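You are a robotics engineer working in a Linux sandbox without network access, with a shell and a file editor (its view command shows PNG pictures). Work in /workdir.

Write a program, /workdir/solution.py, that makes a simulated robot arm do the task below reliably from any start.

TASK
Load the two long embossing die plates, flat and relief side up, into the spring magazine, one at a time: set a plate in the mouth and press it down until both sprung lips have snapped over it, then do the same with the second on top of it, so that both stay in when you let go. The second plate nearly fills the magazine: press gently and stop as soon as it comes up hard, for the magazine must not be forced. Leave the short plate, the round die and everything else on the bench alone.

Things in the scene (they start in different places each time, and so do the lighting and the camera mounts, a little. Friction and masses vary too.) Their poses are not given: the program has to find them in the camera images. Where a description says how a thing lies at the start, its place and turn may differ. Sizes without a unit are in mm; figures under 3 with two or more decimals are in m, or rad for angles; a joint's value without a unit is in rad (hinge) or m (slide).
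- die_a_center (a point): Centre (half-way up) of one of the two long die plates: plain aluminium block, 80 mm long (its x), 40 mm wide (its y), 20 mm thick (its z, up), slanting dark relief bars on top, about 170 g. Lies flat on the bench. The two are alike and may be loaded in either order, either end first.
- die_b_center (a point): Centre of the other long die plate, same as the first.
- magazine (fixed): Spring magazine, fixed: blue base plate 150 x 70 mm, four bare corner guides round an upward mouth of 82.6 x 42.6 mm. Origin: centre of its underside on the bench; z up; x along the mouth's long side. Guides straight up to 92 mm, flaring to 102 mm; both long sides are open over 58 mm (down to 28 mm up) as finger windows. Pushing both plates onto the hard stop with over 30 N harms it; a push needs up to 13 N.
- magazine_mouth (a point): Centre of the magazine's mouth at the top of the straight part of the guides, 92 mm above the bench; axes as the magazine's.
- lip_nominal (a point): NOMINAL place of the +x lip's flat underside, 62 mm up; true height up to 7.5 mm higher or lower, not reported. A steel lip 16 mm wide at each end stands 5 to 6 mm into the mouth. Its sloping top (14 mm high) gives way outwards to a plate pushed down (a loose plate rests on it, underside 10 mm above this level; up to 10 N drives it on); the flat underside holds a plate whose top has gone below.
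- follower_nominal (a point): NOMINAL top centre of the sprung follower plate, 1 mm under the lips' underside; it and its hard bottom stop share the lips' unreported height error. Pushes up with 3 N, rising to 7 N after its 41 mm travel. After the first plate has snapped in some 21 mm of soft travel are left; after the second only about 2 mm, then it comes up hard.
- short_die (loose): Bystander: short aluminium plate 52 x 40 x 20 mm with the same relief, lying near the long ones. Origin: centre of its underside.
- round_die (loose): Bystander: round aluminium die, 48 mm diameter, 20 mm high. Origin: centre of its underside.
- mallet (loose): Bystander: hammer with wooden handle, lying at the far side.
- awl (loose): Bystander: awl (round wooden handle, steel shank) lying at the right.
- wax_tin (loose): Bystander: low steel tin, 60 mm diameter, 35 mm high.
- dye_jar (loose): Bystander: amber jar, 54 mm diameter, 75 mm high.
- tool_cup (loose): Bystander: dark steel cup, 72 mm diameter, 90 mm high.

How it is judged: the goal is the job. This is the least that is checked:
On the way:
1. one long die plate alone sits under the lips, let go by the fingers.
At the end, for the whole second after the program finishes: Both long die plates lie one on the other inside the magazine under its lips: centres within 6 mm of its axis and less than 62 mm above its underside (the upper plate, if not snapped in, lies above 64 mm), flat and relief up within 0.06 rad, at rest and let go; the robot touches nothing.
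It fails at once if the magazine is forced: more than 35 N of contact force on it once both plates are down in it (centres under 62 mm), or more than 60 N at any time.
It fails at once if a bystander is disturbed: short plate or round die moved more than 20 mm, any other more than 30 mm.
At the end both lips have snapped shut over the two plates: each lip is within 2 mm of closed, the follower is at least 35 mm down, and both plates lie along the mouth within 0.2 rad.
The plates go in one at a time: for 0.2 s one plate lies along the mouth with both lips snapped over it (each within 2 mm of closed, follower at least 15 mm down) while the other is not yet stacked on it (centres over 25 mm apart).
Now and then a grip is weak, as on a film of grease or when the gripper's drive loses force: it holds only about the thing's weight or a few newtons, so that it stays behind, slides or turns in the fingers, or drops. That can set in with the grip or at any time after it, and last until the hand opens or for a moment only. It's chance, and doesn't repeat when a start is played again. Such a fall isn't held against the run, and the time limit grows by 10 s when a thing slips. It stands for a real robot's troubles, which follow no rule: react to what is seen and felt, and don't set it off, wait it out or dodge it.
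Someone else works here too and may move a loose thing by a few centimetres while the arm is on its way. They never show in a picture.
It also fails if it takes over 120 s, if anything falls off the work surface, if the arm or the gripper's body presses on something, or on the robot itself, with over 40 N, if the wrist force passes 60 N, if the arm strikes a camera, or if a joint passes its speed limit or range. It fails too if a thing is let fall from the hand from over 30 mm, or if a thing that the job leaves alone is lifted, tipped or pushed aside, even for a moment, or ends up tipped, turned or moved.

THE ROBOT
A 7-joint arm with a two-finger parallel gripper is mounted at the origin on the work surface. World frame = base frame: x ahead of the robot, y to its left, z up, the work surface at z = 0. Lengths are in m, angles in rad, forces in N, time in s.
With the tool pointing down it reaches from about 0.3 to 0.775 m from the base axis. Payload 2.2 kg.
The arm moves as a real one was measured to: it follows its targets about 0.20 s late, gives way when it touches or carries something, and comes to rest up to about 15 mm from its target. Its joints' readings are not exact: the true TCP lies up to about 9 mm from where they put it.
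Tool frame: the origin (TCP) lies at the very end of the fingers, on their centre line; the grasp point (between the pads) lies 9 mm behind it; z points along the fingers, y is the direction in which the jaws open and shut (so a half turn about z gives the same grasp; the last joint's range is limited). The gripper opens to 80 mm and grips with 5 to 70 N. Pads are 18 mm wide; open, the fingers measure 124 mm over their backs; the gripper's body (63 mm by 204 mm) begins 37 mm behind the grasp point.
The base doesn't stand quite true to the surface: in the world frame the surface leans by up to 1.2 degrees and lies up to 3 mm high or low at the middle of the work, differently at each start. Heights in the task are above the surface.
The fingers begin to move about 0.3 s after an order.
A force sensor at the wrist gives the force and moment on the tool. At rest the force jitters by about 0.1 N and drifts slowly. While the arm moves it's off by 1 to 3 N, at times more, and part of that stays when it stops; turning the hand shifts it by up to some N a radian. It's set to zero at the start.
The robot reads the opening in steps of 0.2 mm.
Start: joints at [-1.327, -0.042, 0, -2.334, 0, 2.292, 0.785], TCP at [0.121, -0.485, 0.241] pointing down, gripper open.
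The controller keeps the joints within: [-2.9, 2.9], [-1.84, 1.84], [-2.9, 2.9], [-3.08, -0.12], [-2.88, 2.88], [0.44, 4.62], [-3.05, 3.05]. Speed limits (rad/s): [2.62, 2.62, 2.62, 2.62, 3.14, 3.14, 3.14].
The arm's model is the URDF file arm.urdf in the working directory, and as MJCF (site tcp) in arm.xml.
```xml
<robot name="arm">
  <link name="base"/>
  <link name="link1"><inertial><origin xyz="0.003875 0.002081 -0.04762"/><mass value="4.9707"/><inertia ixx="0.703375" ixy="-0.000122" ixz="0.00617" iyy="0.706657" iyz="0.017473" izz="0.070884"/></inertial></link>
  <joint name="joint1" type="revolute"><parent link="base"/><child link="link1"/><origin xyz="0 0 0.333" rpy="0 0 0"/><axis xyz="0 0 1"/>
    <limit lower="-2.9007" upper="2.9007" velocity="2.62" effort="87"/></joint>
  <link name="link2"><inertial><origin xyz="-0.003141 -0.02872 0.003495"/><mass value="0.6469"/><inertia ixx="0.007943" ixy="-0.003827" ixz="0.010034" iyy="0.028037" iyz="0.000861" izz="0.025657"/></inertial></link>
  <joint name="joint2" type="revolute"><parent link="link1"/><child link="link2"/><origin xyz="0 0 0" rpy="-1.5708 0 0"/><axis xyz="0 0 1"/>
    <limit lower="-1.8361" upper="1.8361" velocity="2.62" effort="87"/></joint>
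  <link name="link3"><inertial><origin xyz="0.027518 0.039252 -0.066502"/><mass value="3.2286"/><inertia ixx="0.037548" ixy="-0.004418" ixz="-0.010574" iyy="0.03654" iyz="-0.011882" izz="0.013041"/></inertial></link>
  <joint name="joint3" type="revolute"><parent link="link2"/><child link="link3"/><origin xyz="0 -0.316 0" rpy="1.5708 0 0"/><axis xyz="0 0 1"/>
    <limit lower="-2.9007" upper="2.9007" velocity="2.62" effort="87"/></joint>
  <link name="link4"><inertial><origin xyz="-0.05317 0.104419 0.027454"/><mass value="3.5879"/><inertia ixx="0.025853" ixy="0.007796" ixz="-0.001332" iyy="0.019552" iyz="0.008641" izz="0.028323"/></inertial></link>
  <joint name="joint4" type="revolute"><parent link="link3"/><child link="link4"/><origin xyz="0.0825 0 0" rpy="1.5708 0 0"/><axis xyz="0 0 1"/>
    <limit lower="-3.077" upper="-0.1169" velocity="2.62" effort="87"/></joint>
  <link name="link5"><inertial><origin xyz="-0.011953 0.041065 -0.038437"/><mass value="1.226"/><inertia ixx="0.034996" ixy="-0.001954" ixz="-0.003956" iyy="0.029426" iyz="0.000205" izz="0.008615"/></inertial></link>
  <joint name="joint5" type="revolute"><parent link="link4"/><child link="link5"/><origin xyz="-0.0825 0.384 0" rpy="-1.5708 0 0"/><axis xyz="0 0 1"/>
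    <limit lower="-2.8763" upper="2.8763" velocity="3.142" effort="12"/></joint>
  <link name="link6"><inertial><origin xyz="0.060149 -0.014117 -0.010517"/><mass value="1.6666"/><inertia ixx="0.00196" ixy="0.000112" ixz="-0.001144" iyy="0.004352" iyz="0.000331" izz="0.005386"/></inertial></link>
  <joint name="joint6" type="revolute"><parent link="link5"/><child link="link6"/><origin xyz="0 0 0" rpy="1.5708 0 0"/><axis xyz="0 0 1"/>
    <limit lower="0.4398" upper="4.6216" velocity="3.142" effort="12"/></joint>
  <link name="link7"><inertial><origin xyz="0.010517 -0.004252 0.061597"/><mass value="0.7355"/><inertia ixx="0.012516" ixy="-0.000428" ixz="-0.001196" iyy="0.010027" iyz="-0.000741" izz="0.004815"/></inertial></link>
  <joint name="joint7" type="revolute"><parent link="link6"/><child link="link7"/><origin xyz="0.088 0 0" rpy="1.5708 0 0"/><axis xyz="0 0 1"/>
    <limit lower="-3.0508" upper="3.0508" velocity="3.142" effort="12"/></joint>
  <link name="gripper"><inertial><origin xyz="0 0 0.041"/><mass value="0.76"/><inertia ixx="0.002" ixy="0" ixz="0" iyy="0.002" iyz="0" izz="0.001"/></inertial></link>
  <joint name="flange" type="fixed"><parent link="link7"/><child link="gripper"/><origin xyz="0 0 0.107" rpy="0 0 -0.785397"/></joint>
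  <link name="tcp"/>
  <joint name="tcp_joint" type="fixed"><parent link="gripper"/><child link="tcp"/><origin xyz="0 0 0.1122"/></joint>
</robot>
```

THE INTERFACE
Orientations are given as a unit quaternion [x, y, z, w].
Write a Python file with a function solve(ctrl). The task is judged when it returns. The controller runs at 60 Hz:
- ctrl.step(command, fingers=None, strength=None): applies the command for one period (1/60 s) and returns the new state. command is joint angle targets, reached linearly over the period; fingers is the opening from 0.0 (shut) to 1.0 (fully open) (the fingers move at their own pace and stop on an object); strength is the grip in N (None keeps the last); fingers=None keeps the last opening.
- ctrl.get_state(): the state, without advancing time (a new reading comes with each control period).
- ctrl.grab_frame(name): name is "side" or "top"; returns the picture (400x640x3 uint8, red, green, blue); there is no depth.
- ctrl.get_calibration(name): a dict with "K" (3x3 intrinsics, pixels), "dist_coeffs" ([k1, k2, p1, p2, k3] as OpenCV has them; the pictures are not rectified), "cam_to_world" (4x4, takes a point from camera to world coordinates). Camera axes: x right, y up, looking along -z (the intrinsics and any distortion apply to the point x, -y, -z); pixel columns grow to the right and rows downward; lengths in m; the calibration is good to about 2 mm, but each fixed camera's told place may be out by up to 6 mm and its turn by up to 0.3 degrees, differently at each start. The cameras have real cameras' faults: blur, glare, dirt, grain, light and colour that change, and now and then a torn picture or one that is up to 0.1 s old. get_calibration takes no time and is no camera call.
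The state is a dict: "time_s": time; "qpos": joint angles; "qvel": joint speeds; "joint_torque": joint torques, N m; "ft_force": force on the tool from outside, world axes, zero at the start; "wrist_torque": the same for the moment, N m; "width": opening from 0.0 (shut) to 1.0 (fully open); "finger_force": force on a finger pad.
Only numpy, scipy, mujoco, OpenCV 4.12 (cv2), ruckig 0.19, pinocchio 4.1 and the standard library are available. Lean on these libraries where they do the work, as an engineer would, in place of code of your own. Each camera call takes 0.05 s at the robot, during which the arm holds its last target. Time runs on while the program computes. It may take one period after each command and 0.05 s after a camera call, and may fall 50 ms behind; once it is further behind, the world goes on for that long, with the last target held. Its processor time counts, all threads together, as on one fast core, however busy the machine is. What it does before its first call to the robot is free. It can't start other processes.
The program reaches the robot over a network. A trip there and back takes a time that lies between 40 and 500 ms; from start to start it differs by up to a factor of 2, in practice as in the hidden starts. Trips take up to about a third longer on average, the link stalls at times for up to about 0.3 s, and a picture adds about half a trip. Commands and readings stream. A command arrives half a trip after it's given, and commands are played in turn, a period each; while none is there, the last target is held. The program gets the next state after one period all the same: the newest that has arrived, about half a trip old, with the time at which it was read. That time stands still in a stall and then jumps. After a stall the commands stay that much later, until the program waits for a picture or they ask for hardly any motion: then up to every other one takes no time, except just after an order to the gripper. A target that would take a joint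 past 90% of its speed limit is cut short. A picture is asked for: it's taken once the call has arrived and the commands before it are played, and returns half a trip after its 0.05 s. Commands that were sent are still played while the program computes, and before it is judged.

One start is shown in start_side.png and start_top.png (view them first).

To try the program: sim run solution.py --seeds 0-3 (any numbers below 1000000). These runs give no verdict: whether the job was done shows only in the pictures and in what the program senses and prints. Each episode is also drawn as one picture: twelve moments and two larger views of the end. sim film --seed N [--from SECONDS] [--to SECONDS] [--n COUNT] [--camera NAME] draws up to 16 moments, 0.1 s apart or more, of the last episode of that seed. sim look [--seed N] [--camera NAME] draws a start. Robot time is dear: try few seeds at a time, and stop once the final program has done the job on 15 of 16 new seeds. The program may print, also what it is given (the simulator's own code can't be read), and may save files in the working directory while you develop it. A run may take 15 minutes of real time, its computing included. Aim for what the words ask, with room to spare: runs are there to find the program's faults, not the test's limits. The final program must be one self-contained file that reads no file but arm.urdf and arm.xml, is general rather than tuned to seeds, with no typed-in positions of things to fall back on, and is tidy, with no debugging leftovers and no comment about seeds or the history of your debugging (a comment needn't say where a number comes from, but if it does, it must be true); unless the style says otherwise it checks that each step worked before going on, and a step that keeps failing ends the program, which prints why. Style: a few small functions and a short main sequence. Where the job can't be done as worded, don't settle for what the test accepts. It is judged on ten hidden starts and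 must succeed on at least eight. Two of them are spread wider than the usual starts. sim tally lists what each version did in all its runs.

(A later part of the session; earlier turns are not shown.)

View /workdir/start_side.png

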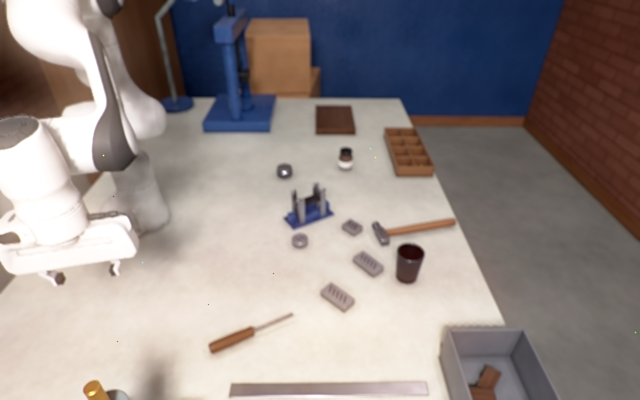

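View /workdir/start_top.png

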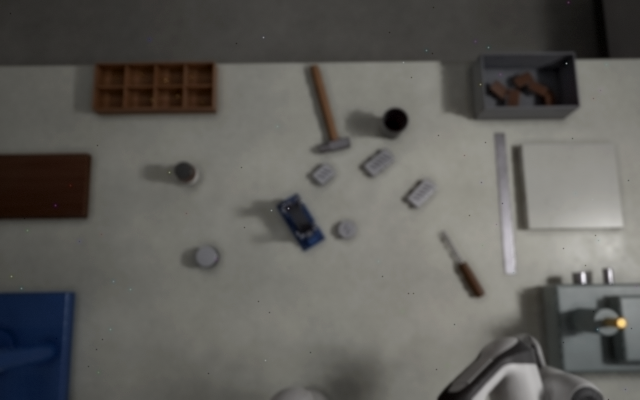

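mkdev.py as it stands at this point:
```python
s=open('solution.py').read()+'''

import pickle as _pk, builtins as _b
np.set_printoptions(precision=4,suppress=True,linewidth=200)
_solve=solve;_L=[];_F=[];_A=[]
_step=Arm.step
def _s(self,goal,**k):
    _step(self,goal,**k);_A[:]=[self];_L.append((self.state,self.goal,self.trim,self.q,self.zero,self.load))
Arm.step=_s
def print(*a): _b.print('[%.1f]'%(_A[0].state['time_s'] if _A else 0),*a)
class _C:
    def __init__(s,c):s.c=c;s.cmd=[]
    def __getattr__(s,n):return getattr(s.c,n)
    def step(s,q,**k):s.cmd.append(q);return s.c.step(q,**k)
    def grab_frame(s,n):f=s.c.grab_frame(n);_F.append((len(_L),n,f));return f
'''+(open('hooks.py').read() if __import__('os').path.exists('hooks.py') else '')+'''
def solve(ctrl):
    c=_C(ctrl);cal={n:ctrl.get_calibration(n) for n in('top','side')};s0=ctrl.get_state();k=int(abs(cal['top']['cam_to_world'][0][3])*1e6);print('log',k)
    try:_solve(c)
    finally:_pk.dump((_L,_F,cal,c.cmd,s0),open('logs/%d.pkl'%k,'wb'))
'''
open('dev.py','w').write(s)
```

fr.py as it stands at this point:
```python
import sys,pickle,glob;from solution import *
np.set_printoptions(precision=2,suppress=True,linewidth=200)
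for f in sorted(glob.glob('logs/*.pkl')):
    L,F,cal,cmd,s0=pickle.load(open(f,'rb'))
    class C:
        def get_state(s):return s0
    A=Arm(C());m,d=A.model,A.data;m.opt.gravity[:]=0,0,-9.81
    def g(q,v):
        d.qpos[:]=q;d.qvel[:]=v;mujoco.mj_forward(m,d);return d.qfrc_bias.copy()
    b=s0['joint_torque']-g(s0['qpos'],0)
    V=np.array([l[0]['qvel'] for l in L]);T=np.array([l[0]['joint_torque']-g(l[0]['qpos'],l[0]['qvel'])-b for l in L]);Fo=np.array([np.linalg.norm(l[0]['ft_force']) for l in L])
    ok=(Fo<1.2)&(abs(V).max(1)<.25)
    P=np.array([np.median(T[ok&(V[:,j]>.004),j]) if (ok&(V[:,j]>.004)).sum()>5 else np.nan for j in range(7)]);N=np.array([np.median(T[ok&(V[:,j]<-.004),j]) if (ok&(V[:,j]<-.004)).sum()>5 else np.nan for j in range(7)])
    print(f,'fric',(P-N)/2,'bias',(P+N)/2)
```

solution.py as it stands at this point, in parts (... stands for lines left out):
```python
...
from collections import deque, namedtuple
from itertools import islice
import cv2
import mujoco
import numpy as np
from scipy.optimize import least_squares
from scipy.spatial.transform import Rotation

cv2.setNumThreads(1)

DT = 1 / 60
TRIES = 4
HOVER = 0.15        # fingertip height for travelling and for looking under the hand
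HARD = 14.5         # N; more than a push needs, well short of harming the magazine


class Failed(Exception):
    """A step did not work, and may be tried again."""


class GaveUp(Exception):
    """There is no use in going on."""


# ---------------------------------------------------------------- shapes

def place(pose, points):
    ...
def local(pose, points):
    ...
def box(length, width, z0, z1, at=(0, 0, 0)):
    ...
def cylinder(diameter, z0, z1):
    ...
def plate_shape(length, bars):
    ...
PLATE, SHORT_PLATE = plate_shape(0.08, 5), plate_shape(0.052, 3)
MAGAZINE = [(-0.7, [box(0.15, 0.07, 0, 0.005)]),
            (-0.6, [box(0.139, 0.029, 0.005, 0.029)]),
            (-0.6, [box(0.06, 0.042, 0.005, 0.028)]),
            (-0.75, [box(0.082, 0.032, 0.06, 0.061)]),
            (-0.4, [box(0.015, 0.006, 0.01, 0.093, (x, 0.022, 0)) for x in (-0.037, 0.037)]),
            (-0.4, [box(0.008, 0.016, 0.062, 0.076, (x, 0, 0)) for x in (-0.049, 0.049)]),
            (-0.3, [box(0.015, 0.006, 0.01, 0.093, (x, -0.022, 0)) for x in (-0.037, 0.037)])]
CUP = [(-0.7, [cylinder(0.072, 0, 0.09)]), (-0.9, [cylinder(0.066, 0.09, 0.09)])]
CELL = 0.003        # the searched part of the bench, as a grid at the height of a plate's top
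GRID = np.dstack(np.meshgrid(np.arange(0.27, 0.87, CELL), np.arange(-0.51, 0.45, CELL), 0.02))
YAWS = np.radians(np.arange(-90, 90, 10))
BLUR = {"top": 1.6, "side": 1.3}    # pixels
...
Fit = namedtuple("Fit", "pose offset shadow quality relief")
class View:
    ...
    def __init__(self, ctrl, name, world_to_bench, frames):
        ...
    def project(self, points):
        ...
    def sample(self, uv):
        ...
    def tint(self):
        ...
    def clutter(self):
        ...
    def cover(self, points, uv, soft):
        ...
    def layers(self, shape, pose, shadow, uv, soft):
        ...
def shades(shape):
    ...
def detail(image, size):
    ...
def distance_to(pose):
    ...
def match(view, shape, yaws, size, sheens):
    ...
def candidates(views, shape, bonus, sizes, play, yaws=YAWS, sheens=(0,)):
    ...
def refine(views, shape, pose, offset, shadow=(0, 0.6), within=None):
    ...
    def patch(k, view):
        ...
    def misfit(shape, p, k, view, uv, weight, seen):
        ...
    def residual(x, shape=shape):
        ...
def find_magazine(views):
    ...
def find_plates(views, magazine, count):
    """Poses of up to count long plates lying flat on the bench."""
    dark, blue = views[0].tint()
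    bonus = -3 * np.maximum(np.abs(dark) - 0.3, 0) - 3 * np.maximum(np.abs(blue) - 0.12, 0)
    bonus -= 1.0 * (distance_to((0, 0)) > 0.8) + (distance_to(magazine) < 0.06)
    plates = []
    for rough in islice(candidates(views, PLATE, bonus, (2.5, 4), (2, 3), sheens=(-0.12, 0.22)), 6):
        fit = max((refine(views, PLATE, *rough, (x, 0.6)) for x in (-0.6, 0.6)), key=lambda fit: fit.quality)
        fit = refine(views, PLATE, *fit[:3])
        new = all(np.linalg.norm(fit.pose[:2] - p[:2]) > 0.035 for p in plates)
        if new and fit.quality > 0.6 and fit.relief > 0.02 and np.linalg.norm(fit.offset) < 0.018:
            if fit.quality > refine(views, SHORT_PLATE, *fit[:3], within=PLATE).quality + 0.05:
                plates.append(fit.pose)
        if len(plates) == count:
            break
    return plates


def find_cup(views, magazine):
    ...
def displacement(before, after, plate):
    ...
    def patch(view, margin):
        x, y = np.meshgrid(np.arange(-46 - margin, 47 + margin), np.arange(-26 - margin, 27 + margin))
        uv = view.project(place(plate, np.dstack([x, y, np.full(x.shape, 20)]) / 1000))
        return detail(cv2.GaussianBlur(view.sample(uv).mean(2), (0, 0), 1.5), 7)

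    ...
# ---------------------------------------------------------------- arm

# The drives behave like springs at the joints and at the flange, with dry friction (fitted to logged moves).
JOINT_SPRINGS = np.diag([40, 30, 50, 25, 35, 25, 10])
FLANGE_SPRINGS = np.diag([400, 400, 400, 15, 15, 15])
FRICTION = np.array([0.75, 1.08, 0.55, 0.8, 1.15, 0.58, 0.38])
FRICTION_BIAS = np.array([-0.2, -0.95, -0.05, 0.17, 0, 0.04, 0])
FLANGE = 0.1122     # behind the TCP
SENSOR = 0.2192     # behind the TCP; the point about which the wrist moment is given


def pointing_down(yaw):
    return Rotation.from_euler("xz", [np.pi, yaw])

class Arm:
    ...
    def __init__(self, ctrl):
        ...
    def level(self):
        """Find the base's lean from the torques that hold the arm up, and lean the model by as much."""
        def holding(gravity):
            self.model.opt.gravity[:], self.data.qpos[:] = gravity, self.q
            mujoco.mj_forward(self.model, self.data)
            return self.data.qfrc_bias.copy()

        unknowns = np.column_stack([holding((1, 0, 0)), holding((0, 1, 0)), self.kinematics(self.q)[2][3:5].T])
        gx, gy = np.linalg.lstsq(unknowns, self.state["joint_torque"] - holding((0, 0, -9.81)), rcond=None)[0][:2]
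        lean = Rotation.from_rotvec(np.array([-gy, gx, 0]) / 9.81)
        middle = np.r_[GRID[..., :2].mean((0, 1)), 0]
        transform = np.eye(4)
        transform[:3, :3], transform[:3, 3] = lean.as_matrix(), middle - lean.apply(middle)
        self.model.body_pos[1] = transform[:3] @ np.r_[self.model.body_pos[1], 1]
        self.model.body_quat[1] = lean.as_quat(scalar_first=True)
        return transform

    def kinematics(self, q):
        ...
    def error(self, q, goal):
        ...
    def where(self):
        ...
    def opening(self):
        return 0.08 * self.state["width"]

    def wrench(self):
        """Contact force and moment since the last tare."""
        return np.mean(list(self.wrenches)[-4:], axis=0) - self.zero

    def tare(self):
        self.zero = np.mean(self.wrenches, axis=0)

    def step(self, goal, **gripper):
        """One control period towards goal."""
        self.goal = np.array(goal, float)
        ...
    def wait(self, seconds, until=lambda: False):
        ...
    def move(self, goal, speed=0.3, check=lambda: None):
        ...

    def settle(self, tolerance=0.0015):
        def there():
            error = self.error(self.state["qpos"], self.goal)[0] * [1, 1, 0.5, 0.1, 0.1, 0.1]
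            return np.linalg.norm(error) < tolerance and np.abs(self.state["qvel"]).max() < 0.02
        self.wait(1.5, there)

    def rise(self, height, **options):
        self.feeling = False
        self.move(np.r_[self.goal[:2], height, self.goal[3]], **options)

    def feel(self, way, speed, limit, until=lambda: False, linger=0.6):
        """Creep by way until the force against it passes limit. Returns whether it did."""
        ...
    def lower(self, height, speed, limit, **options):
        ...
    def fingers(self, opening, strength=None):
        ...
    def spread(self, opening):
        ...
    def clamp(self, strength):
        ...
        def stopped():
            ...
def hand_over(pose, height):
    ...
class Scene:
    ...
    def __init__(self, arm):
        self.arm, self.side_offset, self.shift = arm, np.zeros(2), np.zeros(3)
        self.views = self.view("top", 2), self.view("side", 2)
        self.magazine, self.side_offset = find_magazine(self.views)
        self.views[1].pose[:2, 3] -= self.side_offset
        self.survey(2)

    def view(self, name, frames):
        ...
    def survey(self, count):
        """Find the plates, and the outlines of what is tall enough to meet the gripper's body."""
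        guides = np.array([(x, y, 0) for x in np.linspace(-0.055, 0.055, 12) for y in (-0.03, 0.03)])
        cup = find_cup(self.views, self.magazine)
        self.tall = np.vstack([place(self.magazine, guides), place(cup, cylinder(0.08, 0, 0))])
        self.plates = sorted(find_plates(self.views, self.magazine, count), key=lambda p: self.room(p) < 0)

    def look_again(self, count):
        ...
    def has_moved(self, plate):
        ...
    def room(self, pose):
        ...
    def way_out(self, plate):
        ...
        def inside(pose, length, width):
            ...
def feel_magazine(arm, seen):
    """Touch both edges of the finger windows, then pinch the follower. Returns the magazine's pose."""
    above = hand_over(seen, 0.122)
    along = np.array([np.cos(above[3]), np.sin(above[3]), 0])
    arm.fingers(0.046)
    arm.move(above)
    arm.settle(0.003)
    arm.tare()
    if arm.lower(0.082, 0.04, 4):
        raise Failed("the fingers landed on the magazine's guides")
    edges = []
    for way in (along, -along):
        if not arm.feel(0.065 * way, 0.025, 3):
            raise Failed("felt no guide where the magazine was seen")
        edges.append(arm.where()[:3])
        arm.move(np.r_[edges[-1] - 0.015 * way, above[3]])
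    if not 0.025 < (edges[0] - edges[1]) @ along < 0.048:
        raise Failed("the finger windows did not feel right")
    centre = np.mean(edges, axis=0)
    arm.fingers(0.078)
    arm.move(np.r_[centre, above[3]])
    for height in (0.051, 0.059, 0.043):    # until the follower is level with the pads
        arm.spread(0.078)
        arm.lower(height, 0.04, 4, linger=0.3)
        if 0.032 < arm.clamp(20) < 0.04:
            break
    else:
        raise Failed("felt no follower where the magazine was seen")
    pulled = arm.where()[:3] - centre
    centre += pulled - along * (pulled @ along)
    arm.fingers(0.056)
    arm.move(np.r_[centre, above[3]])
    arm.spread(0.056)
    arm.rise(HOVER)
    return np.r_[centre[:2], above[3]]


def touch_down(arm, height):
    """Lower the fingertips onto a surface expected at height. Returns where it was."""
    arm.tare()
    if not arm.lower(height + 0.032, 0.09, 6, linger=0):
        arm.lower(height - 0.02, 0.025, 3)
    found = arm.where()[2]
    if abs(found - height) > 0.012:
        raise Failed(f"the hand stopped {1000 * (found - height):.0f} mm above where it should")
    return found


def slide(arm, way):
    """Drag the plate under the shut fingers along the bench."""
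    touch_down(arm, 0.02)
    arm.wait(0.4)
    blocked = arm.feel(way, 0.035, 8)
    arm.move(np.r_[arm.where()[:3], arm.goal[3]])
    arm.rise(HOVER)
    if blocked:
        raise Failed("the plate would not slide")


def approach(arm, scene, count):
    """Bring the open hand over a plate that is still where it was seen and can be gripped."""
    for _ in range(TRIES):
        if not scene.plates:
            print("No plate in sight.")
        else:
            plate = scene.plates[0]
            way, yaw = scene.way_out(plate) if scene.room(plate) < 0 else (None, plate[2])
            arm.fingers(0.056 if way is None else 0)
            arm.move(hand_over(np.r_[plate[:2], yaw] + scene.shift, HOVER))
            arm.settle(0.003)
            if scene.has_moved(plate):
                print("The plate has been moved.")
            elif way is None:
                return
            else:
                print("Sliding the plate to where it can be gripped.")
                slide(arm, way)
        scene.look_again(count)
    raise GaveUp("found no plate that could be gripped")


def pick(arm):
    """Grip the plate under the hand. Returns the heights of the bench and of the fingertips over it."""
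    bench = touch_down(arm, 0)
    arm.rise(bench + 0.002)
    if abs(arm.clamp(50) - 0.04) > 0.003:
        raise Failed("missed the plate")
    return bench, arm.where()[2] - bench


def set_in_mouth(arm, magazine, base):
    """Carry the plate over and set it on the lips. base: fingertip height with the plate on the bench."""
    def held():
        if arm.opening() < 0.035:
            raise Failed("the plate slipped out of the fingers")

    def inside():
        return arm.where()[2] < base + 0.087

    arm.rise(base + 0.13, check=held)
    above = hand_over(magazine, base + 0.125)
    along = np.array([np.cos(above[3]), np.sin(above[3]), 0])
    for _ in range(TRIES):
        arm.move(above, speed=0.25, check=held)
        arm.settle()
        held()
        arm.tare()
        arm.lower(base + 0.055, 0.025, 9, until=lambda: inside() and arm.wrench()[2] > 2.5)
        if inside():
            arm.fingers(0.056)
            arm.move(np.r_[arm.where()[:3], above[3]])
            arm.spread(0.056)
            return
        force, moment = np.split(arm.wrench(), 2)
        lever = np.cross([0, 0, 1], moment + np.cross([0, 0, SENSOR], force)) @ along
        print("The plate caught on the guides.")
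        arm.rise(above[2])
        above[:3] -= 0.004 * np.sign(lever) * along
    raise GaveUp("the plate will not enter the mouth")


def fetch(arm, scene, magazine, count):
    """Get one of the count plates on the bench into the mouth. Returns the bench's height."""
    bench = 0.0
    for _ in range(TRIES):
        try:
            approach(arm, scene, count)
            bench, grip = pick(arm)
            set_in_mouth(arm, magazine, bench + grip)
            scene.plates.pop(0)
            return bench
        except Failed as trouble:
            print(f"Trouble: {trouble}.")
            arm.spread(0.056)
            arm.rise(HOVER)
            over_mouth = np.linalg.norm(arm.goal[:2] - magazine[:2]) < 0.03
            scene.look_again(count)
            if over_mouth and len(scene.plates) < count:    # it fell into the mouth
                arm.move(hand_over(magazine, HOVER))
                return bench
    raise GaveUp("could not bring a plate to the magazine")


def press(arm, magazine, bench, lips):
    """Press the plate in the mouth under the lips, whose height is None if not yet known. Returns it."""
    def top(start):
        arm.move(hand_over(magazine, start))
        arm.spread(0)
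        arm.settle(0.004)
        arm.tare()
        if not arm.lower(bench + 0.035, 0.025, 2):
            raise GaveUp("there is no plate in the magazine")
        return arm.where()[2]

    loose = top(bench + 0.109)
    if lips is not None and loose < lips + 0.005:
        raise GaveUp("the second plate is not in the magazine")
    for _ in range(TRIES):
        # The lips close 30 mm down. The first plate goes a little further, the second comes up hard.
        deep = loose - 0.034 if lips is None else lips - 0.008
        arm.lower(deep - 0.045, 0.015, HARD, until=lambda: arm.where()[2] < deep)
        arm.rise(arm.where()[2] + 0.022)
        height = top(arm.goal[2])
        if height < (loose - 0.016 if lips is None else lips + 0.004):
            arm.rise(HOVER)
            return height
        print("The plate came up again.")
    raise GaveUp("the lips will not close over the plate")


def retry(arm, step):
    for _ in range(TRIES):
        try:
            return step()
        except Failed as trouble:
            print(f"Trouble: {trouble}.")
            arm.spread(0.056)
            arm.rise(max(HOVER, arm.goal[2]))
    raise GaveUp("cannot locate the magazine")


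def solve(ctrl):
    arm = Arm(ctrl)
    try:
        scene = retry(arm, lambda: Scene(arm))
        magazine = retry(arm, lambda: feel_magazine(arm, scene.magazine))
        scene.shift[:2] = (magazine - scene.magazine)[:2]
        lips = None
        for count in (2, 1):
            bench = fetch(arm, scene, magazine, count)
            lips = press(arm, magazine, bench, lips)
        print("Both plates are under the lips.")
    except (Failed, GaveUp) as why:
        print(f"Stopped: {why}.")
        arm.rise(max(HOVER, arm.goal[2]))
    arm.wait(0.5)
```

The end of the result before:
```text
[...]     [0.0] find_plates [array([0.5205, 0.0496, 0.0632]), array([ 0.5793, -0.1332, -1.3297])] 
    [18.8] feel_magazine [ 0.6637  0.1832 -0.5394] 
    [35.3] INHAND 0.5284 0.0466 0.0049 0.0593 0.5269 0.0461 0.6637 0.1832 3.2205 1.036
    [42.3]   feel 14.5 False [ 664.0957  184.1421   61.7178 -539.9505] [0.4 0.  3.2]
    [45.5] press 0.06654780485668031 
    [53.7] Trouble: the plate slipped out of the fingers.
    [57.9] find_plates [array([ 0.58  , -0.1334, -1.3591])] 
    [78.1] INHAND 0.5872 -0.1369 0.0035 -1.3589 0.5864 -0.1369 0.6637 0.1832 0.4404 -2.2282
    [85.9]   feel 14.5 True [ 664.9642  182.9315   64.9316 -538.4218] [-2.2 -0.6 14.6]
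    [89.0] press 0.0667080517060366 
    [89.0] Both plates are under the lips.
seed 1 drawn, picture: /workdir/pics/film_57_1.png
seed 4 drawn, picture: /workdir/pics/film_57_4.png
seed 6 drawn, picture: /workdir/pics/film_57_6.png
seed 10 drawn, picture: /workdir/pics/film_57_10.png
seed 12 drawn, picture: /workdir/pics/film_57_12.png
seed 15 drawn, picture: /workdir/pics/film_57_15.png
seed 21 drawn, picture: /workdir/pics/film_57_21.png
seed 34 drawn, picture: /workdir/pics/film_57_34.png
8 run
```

```bash
cd /workdir; cat > reg.py <<'E'
import re,numpy as np,sys
np.set_printoptions(precision=2,suppress=True,linewidth=200)
R=[]
for f in sys.argv[1:]:
  for l in open(f):
    n=lambda:np.array([float(x) for x in re.findall(r'-?\d+\.\d*',l.split(']',1)[1].split('|')[0])])
    if 'find_magazine' in l: seen=n()
    if 'INHAND' in l:
        v=n();x=np.array([np.cos(v[3]),np.sin(v[3])]);p=v[4:6];m=v[6:8];sh=(m-seen[:2])*1e3
        err=(v[:2]-p)@x*1e3-v[8:].mean();rp=p/np.hypot(*p);rm=m/np.hypot(*m)
        d=np.arctan2(*p[::-1])-np.arctan2(*m[::-1]);Rm=np.array([[np.cos(d),-np.sin(d)],[np.sin(d),np.cos(d)]])
        R.append([err,*x,(rp-rm)@x,(Rm@sh-sh)@x,(p-m)@x,np.array([-(p-m)[1],(p-m)[0]])@x,seen[3:5]@x*1e3,v[8:].mean()])
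R=np.array(R);print(R,np.sqrt(np.mean(R[:,0]**2)),np.sqrt(np.mean(R[:,-1]**2)))
for c in([1,2],[3],[4],[5],[5,6],[1,3],[1,2,3],[1,2,4],[1,5]):
    k=np.linalg.lstsq(R[:,c],R[:,0],rcond=None)[0];print(c,k,np.sqrt(np.sum((R[:,c]@k-R[:,0])**2)/(len(R)-len(c))).round(2))
E
python3 reg.py o1.txt; grep pick o1.txt | cut -d'|' -f1
```

```text
[[-1.94  0.28  0.96 -0.73 -3.1  -0.39  0.07 18.86  2.12]
 [-0.52  0.97  0.23 -0.01 -0.27  0.13  0.22  4.03  1.78]
 [-2.83  0.09  1.   -0.43 -3.27 -0.22  0.07 -9.32  2.93]
 [-0.86  0.26  0.97 -0.59 -4.94 -0.28 -0.02 -8.43  0.8 ]
 [-1.04  0.75  0.66 -0.42 -3.65 -0.35  0.12 -0.01  2.16]
 [-0.62  0.58  0.82 -0.22 -1.83 -0.14  0.13  0.55  1.37]
 [ 3.49  0.9  -0.44  0.1  -1.6   0.1   0.31 -4.86 -2.33]
 [ 3.92  0.7  -0.71  0.24  0.07  0.2   0.18 -8.05 -3.14]
 [ 2.18  0.03 -1.    0.75 -6.4   0.45  0.13  6.24 -1.66]
 [-0.03  0.16  0.99 -0.41  2.22 -0.25 -0.   -8.73  0.28]
 [ 3.1   0.67 -0.74  0.06  0.35  0.13 -0.18 -2.7  -2.64]
 [-4.6   0.78  0.63 -0.53  0.15 -0.14  0.48  6.58  5.11]
 [ 4.03  0.69 -0.73  0.61 -3.78  0.35  0.4  -4.63 -2.83]
 [ 2.49  0.78 -0.63  0.4  -2.35  0.29  0.22 -5.43 -1.58]
 [-0.6   1.    0.06  0.02 -0.8  -0.14  0.13 -0.95  2.13]
 [ 1.06  0.21 -0.98  0.48  2.06  0.3   0.14  5.64 -0.89]] 2.5160968469908616 2.377873093524179
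[1, 2] [ 0.9  -2.53] 1.58
[3] [4.2] 1.75
[4] [-0.1] 2.58
[5] [6.97] 1.78
[5, 6] [ 7.08 -0.61] 1.84
[1, 3] [1.05 4.26] 1.66
[1, 2, 3] [ 0.94 -1.86  1.26] 1.62
[1, 2, 4] [ 0.71 -2.57 -0.1 ] 1.61
[1, 5] [0.8  6.87] 1.77
    [28.9] pick (np.float64(0.006148391875116857), np.float64(0.0030355105264210924)) 
    [55.1] pick (np.float64(0.008704555128437777), np.float64(0.002058204239953426)) 
    [24.4] pick (np.float64(0.004192091846679499), np.float64(0.00232035931796791)) 
    [52.6] pick (np.float64(0.0031389819651101297), np.float64(0.0030308335066116104)) 
    [24.9] pick (np.float64(0.006979322890905831), np.float64(0.0030005669544591745)) 
    [52.5] pick (np.float64(0.0091691029607434), np.float64(0.002386778451626312)) 
    [26.1] pick (np.float64(0.00585580191918407), np.float64(0.0023043167949670235)) 
    [53.1] pick (np.float64(0.006152705594895155), np.float64(0.0011878175911489014)) 
    [25.2] pick (np.float64(0.005212702763946989), np.float64(0.0023472979366201407)) 
    [52.3] pick (np.float64(0.006139986365549993), np.float64(0.001715515183078678)) 
    [26.3] pick (np.float64(0.003996200929383062), np.float64(0.0017206113937570516)) 
    [54.3] pick (np.float64(0.0029455801276114385), np.float64(0.0011917212935402127)) 
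    [69.8] pick (np.float64(0.00284443232283757), np.float64(0.000655315323662739)) 
    [27.2] pick (np.float64(0.0051808240691392365), np.float64(0.002265633709846851)) 
    [56.1] pick (np.float64(0.0067047539713777915), np.float64(0.001214053929631559)) 
    [25.7] pick (np.float64(0.0023219176909074213), np.float64(0.002550435717756816)) 
    [52.9] pick (np.float64(0.0023615375400913297), np.float64(0.0022308898906914926)) 
    [68.3] pick (np.float64(0.0024334124881434938), np.float64(0.0011050465052121483))
```

```bash
cd /workdir; python3 - <<'E'
s=open('solution.py').read()
def rep(a,b):
    global s
    assert a in s,a
    s=s.replace(a,b)
rep('''class GaveUp(Exception):''','''class Blocked(Failed):
    """The hand came down on something."""


class GaveUp(Exception):''')
rep("FLANGE = 0.1122 ","SAG = 0.005         # the fingertips touch the bench at about this reading\nFLANGE = 0.1122 ")
rep("np.r_[self.model.body_pos[1], 1]","np.r_[self.model.body_pos[1], 1] - [0, 0, SAG]")
rep('''    def tare(self):''','''    def contact(self):
        """Where, from the TCP, the upward contact force acts."""
        force, moment = np.split(self.wrench(), 2)
        return np.cross([0, 0, 1], moment + np.cross([0, 0, SENSOR], force)) / max(force[2], 1)

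    def tare(self):''')
rep('''    def rise(self, height''','''    def ease(self):
        """Stop pushing and stay where the hand is."""
        self.move(np.r_[self.where()[:3], self.goal[3]])

    def rise(self, height''')
rep("if new and fit.quality > 0.6 and fit.relief > 0.02 and np.linalg.norm(fit.offset) < 0.018:","if new and fit.quality > 0.7 and fit.relief > 0.02 and np.linalg.norm(fit.offset - BIAS) < 0.013:")
rep("plates.append(fit.pose)","plates.append(fit.pose + np.r_[BIAS, 0])")
rep("quality + 0.05:","quality + 0.08:")
rep('''# pixels
''','''# pixels
BIAS = np.array([0.001, -0.0025])   # mean error of a plate's fitted place against the magazine's, found by touch
''')
rep("self.arm, self.side_offset, self.shift = arm, np.zeros(2), np.zeros(3)\n","self.arm, self.side_offset, self.shift = arm, np.zeros(2), np.zeros(3)\n        self.bumps = []     # places where the hand came down on something unseen\n")
rep("place(cup, cylinder(0.08, 0, 0))])","place(cup, cylinder(0.08, 0, 0)), *self.bumps])")
rep("(0.051, 0.059, 0.043)","(0.049, 0.056, 0.042)")
rep("arm.lower(0.082, 0.04, 4)","arm.lower(0.08, 0.04, 4)")
rep("hand_over(seen, 0.122)","hand_over(seen, 0.12)")
rep('''        raise Failed(f"the hand stopped {1000 * (found - height):.0f} mm above where it should")''','''        raise Blocked(f"the hand stopped {1000 * (found - height):.0f} mm above where it should")''')
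rep("abs(found - height) > 0.012","found > height + 0.011")
rep('''    arm.move(np.r_[arm.where()[:3], arm.goal[3]])
    arm.rise(HOVER)
    if blocked''','''    arm.ease()
    arm.rise(HOVER)
    if blocked''')
a=s.index("def approach(");b=s.index("def pick(")
s=s[:a]+'''def approach(arm, scene, count):
    """Bring the open hand over a plate that is still where it was seen and can be gripped."""
    doubted = []
    for _ in range(TRIES):
        if scene.plates:
            plate = scene.plates[0]
            way, yaw = scene.way_out(plate) if scene.room(plate) < 0 else (None, plate[2])
            arm.fingers(OPEN if way is None else 0)
            arm.move(hand_over(np.r_[plate[:2], yaw] + scene.shift, HOVER))
            arm.settle(0.003)
            false_alarm = any(np.linalg.norm((plate - other)[:2]) < 0.002 for other in doubted)
            if not false_alarm and scene.has_moved(plate):
                print("The plate seems to have moved.")
                doubted.append(plate)
            elif way is None:
                return
            else:
                print("Sliding the plate to where it can be gripped.")
                slide(arm, way)
        scene.look_again(count)
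    raise GaveUp("found no plate lying flat that could be gripped")


'''+s[b:]
a=s.index("def set_in_mouth(");b=s.index("def retry(")
s=s[:a]+'''def set_in_mouth(arm, magazine, base):
    """Carry the plate over and let it go on the lips. Returns whether it went in.

    base is the height that the fingertips had with the plate on the bench.
    """
    def held():
        if arm.opening() < 0.035:
            raise Failed("the plate slipped out of the fingers")

    def inside():
        return arm.where()[2] < base + 0.087

    above = hand_over(magazine, base + 0.125)
    along = place((0, 0, above[3]), (1, 0, 0))
    arm.rise(base + 0.13, check=held)
    for _ in range(3):
        arm.move(above, speed=0.25, check=held)
        arm.settle()
        held()
        arm.tare()
        arm.lower(base + 0.055, 0.025, 9, until=lambda: inside() and arm.wrench()[2] > 2.5)
        if inside():
            arm.fingers(OPEN)
            arm.ease()
            arm.spread(OPEN)
            return True
        print("The plate caught on the guides.")
        above[:3] -= 0.005 * np.sign(arm.contact() @ along) * along
        arm.rise(above[2])
    return False


def put_back(arm, above):
    arm.move(above, speed=0.25)
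    arm.settle(0.003)
    arm.tare()
    if not arm.lower(0.045, 0.06, 6, linger=0):
        arm.lower(-0.02, 0.025, 5)


def fetch(arm, scene, magazine, count):
    """Get one of the count plates on the bench into the mouth. Returns the bench's height."""
    for _ in range(TRIES):
        bench = None
        try:
            approach(arm, scene, count)
            spot = arm.goal
            bench, grip = pick(arm)
            if set_in_mouth(arm, magazine, bench + grip):
                scene.plates.pop(0)
                return bench
            put_back(arm, spot)
            raise Failed("the plate would not enter the mouth")
        except Failed as trouble:
            if isinstance(trouble, Blocked):
                scene.bumps.append((arm.where()[:3] + arm.contact() - scene.shift) * [1, 1, 0])
            back_off(arm, trouble)
        by_mouth = np.linalg.norm(arm.goal[:2] - magazine[:2]) < 0.06
        scene.look_again(count)
        if bench is not None and by_mouth and len(scene.plates) < count:
            print("The plate must have fallen into the mouth.")
            arm.move(hand_over(magazine, HOVER))
            return bench
    raise GaveUp("could not bring a plate to the magazine")


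def press(arm, magazine, bench, lips):
    """Press the plate in the mouth under the lips, whose height is None if not yet known. Returns it."""
    def feel_top(start):
        arm.move(hand_over(magazine, start))
        arm.spread(0)
        arm.settle(0.004)
        arm.tare()
        if not arm.lower(bench + 0.035, 0.025, 2):
            raise GaveUp("there is no plate in the magazine")
        return arm.where()[2]

    loose = feel_top(max(bench + 0.109, arm.goal[2]))
    if lips is None:    # the lips close 30 mm below a loose plate's top; go a little further
        deep, home = min(loose - 0.034, bench + 0.066), min(loose - 0.016, bench + 0.075)
    else:               # the second plate comes up hard before it gets this deep
        deep, home = lips - 0.008, lips + 0.004
    for _ in range(TRIES):
        hard = arm.lower(deep - 0.045, 0.015, HARD, until=lambda: arm.where()[2] < deep)
        if lips is not None and not hard:
            raise GaveUp("the magazine holds only one plate")
        arm.rise(arm.where()[2] + 0.022)
        top = feel_top(arm.goal[2])
        if top < home:
            arm.rise(HOVER)
            return top
        print("The plate is not under the lips yet.")
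    raise GaveUp("the lips will not close over the plate")


def back_off(arm, trouble):
    print(f"Trouble: {trouble}.")
    arm.fingers(OPEN)
    if arm.feeling:
        arm.ease()
    arm.spread(OPEN)
    arm.rise(max(HOVER, arm.goal[2]))


'''+s[b:]
rep('''            print(f"Trouble: {trouble}.")
            arm.spread(0.056)
            arm.rise(max(HOVER, arm.goal[2]))
''','''            back_off(arm, trouble)
''')
s=s.replace("fingers(0.056)","fingers(OPEN)").replace("spread(0.056)","spread(OPEN)")
rep("along = np.array([np.cos(above[3]), np.sin(above[3]), 0])","along = place((0, 0, above[3]), (1, 0, 0))")
rep("HARD = 14.5 ","OPEN = 0.056        # finger opening round a plate: no wider, to spare its neighbours\nHARD = 14.5 ")
open('solution.py','w').write(s)
E
sed -n '/^# -* scene/,$p' solution.py | head -150; awk 'length>120' solution.py; wc -l solution.py
```

```text
# ---------------------------------------------------------------- scene

class Scene:
    """What the cameras have seen. Poses are the top camera's; adding shift gives the arm's."""

    def __init__(self, arm):
        self.arm, self.side_offset, self.shift = arm, np.zeros(2), np.zeros(3)
        self.bumps = []     # places where the hand came down on something unseen
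        self.views = self.view("top", 2), self.view("side", 2)
        self.magazine, self.side_offset = find_magazine(self.views)
        self.views[1].pose[:2, 3] -= self.side_offset
        self.survey(2)

    def view(self, name, frames):
        view = View(self.arm.ctrl, name, self.arm.world_to_bench, frames)
        if name == "side":
            view.pose[:2, 3] -= self.side_offset
        return view

    def survey(self, count):
        """Find the plates, and the outlines of what is tall enough to meet the gripper's body."""
        guides = np.array([(x, y, 0) for x in np.linspace(-0.055, 0.055, 12) for y in (-0.03, 0.03)])
        cup = find_cup(self.views, self.magazine)
        self.tall = np.vstack([place(self.magazine, guides), place(cup, cylinder(0.08, 0, 0)), *self.bumps])
        self.plates = sorted(find_plates(self.views, self.magazine, count), key=lambda p: self.room(p) < 0)

    def look_again(self, count):
        self.arm.move(self.arm.home)
        self.views = self.view("top", 2), self.view("side", 2)
        self.survey(count)

    def has_moved(self, plate):
        distance, likeness = displacement(self.views[1], self.view("side", 1), plate)
        return distance > 0.0025 or likeness < 0.6

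    def room(self, pose):
        """Spare room round the gripper's body with the hand down at pose."""
        return (np.abs(local(pose, self.tall)[:, :2]) - (0.036, 0.108)).max(1).min()

    def way_out(self, plate):
        """The barest way by which to slide a plate to where it can be gripped, and the hand's yaw for that."""
        near = distance_to(plate) < 0.16
        clutter = np.minimum(*(view.clutter() for view in self.views))[near]

        def inside(pose, length, width):
            return (np.abs(local(pose, GRID[near])[:, :2]) < (length / 2, width / 2)).all(1)

        options = []
        for angle in np.arange(24) * np.pi / 12:
            swept = np.zeros(len(clutter), bool)
            for length in np.arange(0.01, 0.11, 0.01):
                way = length * np.array([np.cos(angle), np.sin(angle), 0])
                swept |= inside(plate + way, 0.095, 0.055)
                if self.room(plate + way) > 0.008 and 0.36 < np.hypot(*(plate + way)[:2]) < 0.74:
                    needed = (swept | inside(plate + way, 0.035, 0.1)) & ~inside(plate, 0.095, 0.055)
                    options.append((clutter[needed].sum() + 500 * length, way))
                    break
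        if not options:
            raise Failed("a plate is hemmed in")
        way = min(options, key=lambda option: option[0])[1]
        return way, max(YAWS, key=lambda yaw: min(self.room(np.r_[p[:2], yaw]) for p in (plate, plate + way)))


# ---------------------------------------------------------------- task

def feel_magazine(arm, seen):
    """Touch both edges of the finger windows, then pinch the follower. Returns the magazine's pose."""
    above = hand_over(seen, 0.12)
    along = place((0, 0, above[3]), (1, 0, 0))
    arm.fingers(0.046)
    arm.move(above)
    arm.settle(0.003)
    arm.tare()
    if arm.lower(0.08, 0.04, 4):
        raise Failed("the fingers landed on the magazine's guides")
    edges = []
    for way in (along, -along):
        if not arm.feel(0.065 * way, 0.025, 3):
            raise Failed("felt no guide where the magazine was seen")
        edges.append(arm.where()[:3])
        arm.move(np.r_[edges[-1] - 0.015 * way, above[3]])
    if not 0.025 < (edges[0] - edges[1]) @ along < 0.048:
        raise Failed("the finger windows did not feel right")
    centre = np.mean(edges, axis=0)
    arm.fingers(0.078)
    arm.move(np.r_[centre, above[3]])
    for height in (0.049, 0.056, 0.042):    # until the follower is level with the pads
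        arm.spread(0.078)
        arm.lower(height, 0.04, 4, linger=0.3)
        if 0.032 < arm.clamp(20) < 0.04:
            break
    else:
        raise Failed("felt no follower where the magazine was seen")
    pulled = arm.where()[:3] - centre
    centre += pulled - along * (pulled @ along)
    arm.fingers(OPEN)
    arm.move(np.r_[centre, above[3]])
    arm.spread(OPEN)
    arm.rise(HOVER)
    return np.r_[centre[:2], above[3]]


def touch_down(arm, height):
    """Lower the fingertips onto a surface expected at height. Returns where it was."""
    arm.tare()
    if not arm.lower(height + 0.032, 0.09, 6, linger=0):
        arm.lower(height - 0.02, 0.025, 3)
    found = arm.where()[2]
    if found > height + 0.011:
        raise Blocked(f"the hand stopped {1000 * (found - height):.0f} mm above where it should")
    return found


def slide(arm, way):
    """Drag the plate under the shut fingers along the bench."""
    touch_down(arm, 0.02)
    arm.wait(0.4)
    blocked = arm.feel(way, 0.035, 8)
    arm.ease()
    arm.rise(HOVER)
    if blocked:
        raise Failed("the plate would not slide")


def approach(arm, scene, count):
    """Bring the open hand over a plate that is still where it was seen and can be gripped."""
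    doubted = []
    for _ in range(TRIES):
        if scene.plates:
            plate = scene.plates[0]
            way, yaw = scene.way_out(plate) if scene.room(plate) < 0 else (None, plate[2])
            arm.fingers(OPEN if way is None else 0)
            arm.move(hand_over(np.r_[plate[:2], yaw] + scene.shift, HOVER))
            arm.settle(0.003)
            false_alarm = any(np.linalg.norm((plate - other)[:2]) < 0.002 for other in doubted)
            if not false_alarm and scene.has_moved(plate):
                print("The plate seems to have moved.")
                doubted.append(plate)
            elif way is None:
                return
            else:
                print("Sliding the plate to where it can be gripped.")
                slide(arm, way)
        scene.look_again(count)
    raise GaveUp("found no plate lying flat that could be gripped")


def pick(arm):
    """Grip the plate under the hand. Returns the heights of the bench and of the fingertips over it."""
    bench = touch_down(arm, 0)
    scores = cv2.matchTemplate(patch(after, 35)[15:-15, 15:-15], patch(before, 15)[15:-15, 15:-15], cv2.TM_CCOEFF_NORMED)
739 solution.py
```

```bash
cd /workdir; python3 - <<'E'
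s=open('solution.py').read()
def rep(a,b):
    global s
    assert a in s,a
    s=s.replace(a,b)
rep('''    if not arm.lower(height + 0.032, 0.09, 6, linger=0):
        arm.lower(height - 0.02, 0.025, 3)
''','''    arm.go_to(0.065)    # the gripper's body is still above everything
    if not arm.lower(height + 0.028, 0.045, 6, linger=0):
        arm.lower(height - 0.02, 0.025, 4)
''')
s=s.replace("def rise(","def go_to(").replace("arm.rise(","arm.go_to(")
rep('''    def go_to(self, height, **options):
''','''    def go_to(self, height, **options):
        """Move straight up or down through free space."""
''')
rep('''    scores = cv2.matchTemplate(patch(after, 35)[15:-15, 15:-15], patch(before, 15)[15:-15, 15:-15], cv2.TM_CCOEFF_NORMED)
''','''    scores = cv2.matchTemplate(patch(after, 20), patch(before, 0), cv2.TM_CCOEFF_NORMED)
''')
rep("np.arange(-46 - margin, 47 + margin), np.arange(-26 - margin, 27 + margin)","np.arange(-61 - margin, 62 + margin), np.arange(-41 - margin, 42 + margin)")
rep("(0, 0), 1.5), 7)","(0, 0), 1.5), 7)[15:-15, 15:-15]")
rep('''    if not arm.lower(0.045, 0.06, 6, linger=0):
        arm.lower(-0.02, 0.025, 5)''','''    arm.go_to(0.065)
    arm.lower(-0.02, 0.03, 5)''')
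open('solution.py','w').write(s)
E
cat > nz.py <<'E'
import pickle,glob,numpy as np
for f in sorted(glob.glob('logs/*.pkl')):
    L=pickle.load(open(f,'rb'))[0];G=np.array([l[1] for l in L]);v=np.r_[0,np.diff(G[:,2])*60]
    F=np.convolve([l[0]['ft_force'][2]-l[4][2] for l in L],np.ones(4)/4)[:len(L)];w=np.array([l[0]['width'] for l in L])
    k=(abs(v+.025)<1e-4)&(w>.6)&(G[:,2]>.008)&(G[:,2]<.04);k2=(abs(v+.025)<1e-4)&(w<.05)&(G[:,2]>.099);k3=(abs(v+.04)<1e-4)
    print(f,[(round(F[x].std(),2),round(abs(F[x]).max(),2)) for x in(k,k2,k3) if x.any()])
E
python3 nz.py | sed 's/np.float64//g'
inj(){ cp hooks0.py hooks.py; cat >> hooks.py; python3 mkdev.py; sim run dev.py --seeds $1 | cut -c1-170 | grep -v "feel 2\|displ"; }
inj 9 <<'E'
_ap=approach;_E=[.024,-.011,0,0]
def approach(arm,scene,count):
    _ap(arm,scene,count);e=_E.pop(0);print('INJECT',e);arm.move(arm.goal+np.r_[place((0,0,arm.goal[3]),(e,0,0)),0]);arm.settle()
E
inj 7 <<'E'
_sv=Scene.survey
def _s2(s,count):
    _sv(s,count)
    if not s.bumps: s.tall=s.tall[-5:]
Scene.survey=_s2
_fp=find_plates
E
inj 11 <<'E'
_st=Arm.settle;_N=[1]
def _s3(s,tolerance=.0015):
    _st(s,tolerance)
    if tolerance==.0015 and _N:
        _N.pop();print('INJECT drop');s.spread(.046);s.wait(.3);s.spread(0)
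Arm.settle=_s3
E
```

```text
logs/250678.pkl [((0.57), (1.35)), ((0.33), (1.61)), ((0.26), (0.69))]
logs/268664.pkl [((0.35), (1.03)), ((0.26), (1.34)), ((0.23), (0.72))]
logs/276801.pkl [((0.26), (0.79)), ((0.33), (0.82))]
logs/282785.pkl [((0.38), (0.81)), ((0.26), (1.3)), ((0.21), (0.87))]
logs/286403.pkl [((0.31), (0.84)), ((0.38), (1.71)), ((0.2), (0.68))]
logs/295819.pkl [((0.43), (1.09)), ((0.4), (1.43)), ((0.25), (0.88))]
logs/295867.pkl [((0.26), (0.8)), ((0.35), (1.59)), ((0.2), (0.57))]
logs/301897.pkl [((0.47), (1.64)), ((0.29), (1.48)), ((0.26), (0.66))]
logs/303541.pkl [((0.39), (0.96)), ((0.32), (1.61)), ((0.27), (1.02))]
logs/303882.pkl [((0.48), (1.59)), ((0.31), (1.3)), ((0.25), (0.87))]
logs/313534.pkl [((0.4), (1.1)), ((0.35), (1.77)), ((0.23), (0.94))]
logs/313616.pkl []
logs/332352.pkl [((0.35), (0.93)), ((0.31), (1.47)), ((0.23), (0.73))]
seed 9: ran (129.95 s, 4.83 s of it while the program computed)
  peaks (forces smoothed over 0.04 s; joint_speed as a share of its limit): {'wrist_N': 19.58, 'joint_speed': 0.5}; upsets: ['die_a was moved 22 mm at 23.9 s']
  printed:
    [0.0] log 313969
    [0.0] find_magazine (array([0.5264, 0.1689, 0.3231]), array([-0.0131,  0.0009])) | at  
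    [0.0] find_plates [array([ 0.5469, -0.0238,  1.0909]), array([ 0.6349, -0.1356,  0.1367])] | at  
    [18.7] feel_magazine [0.5254 0.1646 0.3231] | at [0.5282 0.1653 0.0942 0.3217] [ 0.9 -0.5  0.2]
    [20.8] INJECT 0.024
    [28.1] pick (np.float64(-0.000790069475891414), np.float64(0.0025369843380848855)) | at [ 0.5581 -0.0067  0.0017  1.0908] [ 0.4  0.2 -0.2]
    [33.9]   feel 9 True [525.8606 164.2322 103.2396 321.432 ] [-1.1 -0.7  9.1]
    [33.9] The plate caught on the guides.
    [37.3]   feel 9 True [530.6683 166.5503 102.9068 324.555 ] [-1.   0.1  9.1]
    [37.3] The plate caught on the guides.
    [41.9]   feel 9 True [535.9624 168.2742  99.5227 322.3472] [-1.  -0.4  9.1]
    [41.9] The plate caught on the guides.
    [42.6] set_in_mouth False | at [0.5366 0.1686 0.0951 0.3226] [ 0.6  0.2 10.1]
    [48.9] Trouble: the plate would not enter the mouth.
    [53.5] find_plates [array([ 0.5483, -0.025 ,  1.0557]), array([ 0.6161, -0.1466,  0.1282])] | at [ 0.1309 -0.462   0.2267 -1.2109] [-0.8 -0.6 -0.3]
    [60.6] INJECT -0.011
    [67.4] pick (np.float64(-0.0010469824480637269), np.float64(0.003245304117549086)) | at [ 0.543  -0.0388  0.0022  1.0559] [ 0.4 -0.4  0.1]
    [68.3] Trouble: the plate slipped out of the fingers.
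    [72.6] find_plates [array([ 0.549 , -0.0256,  0.993 ]), array([ 0.6163, -0.1459,  0.1267])] | at [ 0.1405 -0.4522  0.2218 -1.1465] [-1.3 -0.6 -0.2]
    [79.7] INJECT 0
    [85.3] pick (np.float64(-0.0009931229709812112), np.float64(0.0020349471258404167)) | at [ 0.5489 -0.0298  0.001   0.9926] [ 0.2 -0.7  0.1]
    [91.8]   feel 9 False [524.6976 163.74    76.0902 324.6978] [-0.8  0.4  2.7]
    [92.7] set_in_mouth True | at [0.5242 0.1636 0.0778 0.3246] [0.1 0.4 2.4]
    [97.8]   feel 14.5 False [526.2159 164.946   59.153  323.2553] [0.5 0.3 3.3]
    [101.1] press 0.06376306932876981 | at [0.5258 0.1646 0.0992 0.3227] [ 0.4 -0.4 -0.9]
    [103.6] INJECT 0
    [110.2] pick (np.float64(-0.000834145841598799), np.float64(0.0022453530068710092)) | at [ 0.6163 -0.1508  0.0014  0.1265] [-0.3 -0.3  0.1]
    [117.2]   feel 9 False [525.607  164.7015  76.3127 323.2395] [ 0.  -0.2  2.8]
    [118.0] set_in_mouth True | at [0.524  0.1642 0.0784 0.3237] [ 0.1 -0.7  2.3]
    [124.3]   feel 14.5 True [526.4141 165.1346  62.4995 323.5798] [-2.6 -0.3 14.6]
    [127.7] press 0.06387565626808422 | at [0.5252 0.1644 0.0985 0.3231] [ 0.5  0.3 -0.7]
    [127.7] Both plates are under the lips.
seed 9 drawn, picture: /workdir/pics/film_58_9.png
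1 run
seed 7: ran (117.47 s, 5.08 s of it while the program computed)
  peaks (forces smoothed over 0.04 s; joint_speed as a share of its limit): {'wrist_N': 18.66, 'joint_speed': 0.44}
  printed:
    [0.0] log 250678
    [0.0] find_magazine (array([ 0.5217,  0.0922, -0.3216]), array([-0.0068,  0.0083])) | at  
    [0.0] find_plates [array([ 0.4798, -0.0159, -0.1541]), array([ 0.4833, -0.3598, -1.2967])] | at  
    [18.8] feel_magazine [ 0.5253  0.0938 -0.3216] | at [ 0.5289  0.0951  0.1061 -0.3197] [-0.3 -0.1 -0.8]
    [27.2] pick (np.float64(0.00044178640811053105), np.float64(0.002295472848875532)) | at [ 0.4877 -0.3589  0.0027 -1.2991] [ 0.2 -0.3  0. ]
    [28.1] Trouble: the plate slipped out of the fingers.
    [31.9] find_plates [array([ 0.4799, -0.016 , -0.1537]), array([ 0.4869, -0.36  , -1.3318])] | at [ 0.1496 -0.4751  0.2382 -1.331 ] [-0.8 -0.  -0.7]
    [43.6] pick (np.float64(0.00044801202580420363), np.float64(0.0013541413530367974)) | at [ 0.4913 -0.3588  0.0018 -1.3323] [-0.5 -0.2 -0.1]
    [51.3]   feel 9 False [ 523.9869   93.9707   70.7589 -320.0312] [-1.7  0.   3. ]
    [52.3] set_in_mouth True | at [ 0.524   0.0944  0.0725 -0.3193] [-0.2 -0.1  2.4]
    [57.9]   feel 14.5 False [ 526.0303   93.9444   54.6834 -321.7752] [ 0.1 -0.6  2.8]
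    [61.8] press 0.05794403203498946 | at [ 0.527   0.094   0.077  -0.3221] [-0.2 -0.3 -1.9]
    [66.2] Trouble: the hand stopped 56 mm above where it should.
    [70.1] find_plates [array([ 0.4798, -0.016 , -0.1551])] | at [ 0.1348 -0.4526  0.2452 -1.2591] [ 0.5 -0.8  0.7]
    [76.6] Sliding the plate to where it can be gripped.
    [83.8] slide None | at [ 0.4929 -0.0525  0.1003  1.2208] [0.3 0.2 0.4]
    [86.4] find_plates [array([ 0.4784, -0.0522, -0.1706])] | at [ 0.1346 -0.4569  0.2449 -1.1912] [-0.8 -0.7  0. ]
    [98.2] pick (np.float64(0.0004686365463619918), np.float64(0.002965502957230387)) | at [ 0.4831 -0.0503  0.0034 -0.1697] [-0.2 -0.   0.6]
    [104.8]   feel 9 False [ 526.4346   93.152    72.8956 -321.62  ] [-0.5 -0.6  2.7]
    [105.6] set_in_mouth True | at [ 0.5251  0.0932  0.0747 -0.3216] [-0.4 -0.   1.4]
    [111.8]   feel 14.5 True [ 526.1929   94.063    58.3547 -322.0865] [-2.8 -0.4 14.6]
    [115.3] press 0.059760051437850514 | at [ 0.5259  0.0939  0.085  -0.3222] [ 0.5 -0.2 -1.1]
    [115.3] Both plates are under the lips.
seed 7 drawn, picture: /workdir/pics/film_59_7.png
1 run
seed 11: ran (90.24 s, 5.88 s of it while the program computed)
  peaks (forces smoothed over 0.04 s; joint_speed as a share of its limit): {'wrist_N': 20.87, 'joint_speed': 0.64}
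  printed:
    [0.0] log 279309
    [0.0] find_magazine (array([ 0.4005,  0.1125, -0.5558]), array([0.0055, 0.0043])) | at  
    [0.0] find_plates [array([ 0.5641, -0.0276,  1.1512]), array([ 0.5278, -0.2067,  0.7505])] | at  
    [18.5] feel_magazine [ 0.4134  0.113  -0.5558] | at [ 0.4191  0.115   0.1171 -0.5561] [ 0.1 -0.7  0.2]
    [26.6] pick (np.float64(-0.002711387696798656), np.float64(0.002641369199743157)) | at [ 0.578  -0.0269 -0.0001  1.1509] [ 0.1 -0.6 -0. ]
    [31.3] INJECT drop
    [33.3] Trouble: the plate slipped out of the fingers.
    [37.5] find_plates [array([ 0.5281, -0.2068,  0.7554])] | at [ 0.1264 -0.4667  0.2371 -1.3063] [-0.3 -0.8 -0.7]
    [37.5] The plate must have fallen into the mouth.
    [51.6]   feel 14.5 False [ 412.6892  113.1109   47.9031 -556.3497] [-0.8  0.4  4.5]
    [55.0] press 0.052460276386753726 | at [ 0.4149  0.113   0.0756 -0.558 ] [ 0.4 -0.7 -1.1]
    [57.5] The plate seems to have moved.
    [60.5] find_plates [array([ 0.528 , -0.2065,  0.7553])] | at [ 0.1308 -0.476   0.2344 -1.2539] [-0.2  0.   0.4]
    [71.1] pick (np.float64(-0.003317057817963598), np.float64(0.0029258004095500945)) | at [ 0.5422 -0.2064 -0.0004  0.7552] [0.4 0.1 0.2]
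    [77.8]   feel 9 False [ 417.4377  110.9734   84.89   -560.2691] [ 3.2 -2.   2.6]
    [78.6] set_in_mouth True | at [ 0.4187  0.1082  0.0827 -0.5573] [-0.3 -0.   1.5]
    [84.4]   feel 14.5 True [ 415.2776  114.3494   51.0733 -556.6767] [-4.2 -0.4 14.7]
    [88.0] press 0.05265695689960051 | at [ 0.4142  0.1129  0.0818 -0.5576] [ 0.2 -0.8 -2. ]
    [88.0] Both plates are under the lips.
seed 11 drawn, picture: /workdir/pics/film_60_11.png
1 run
```

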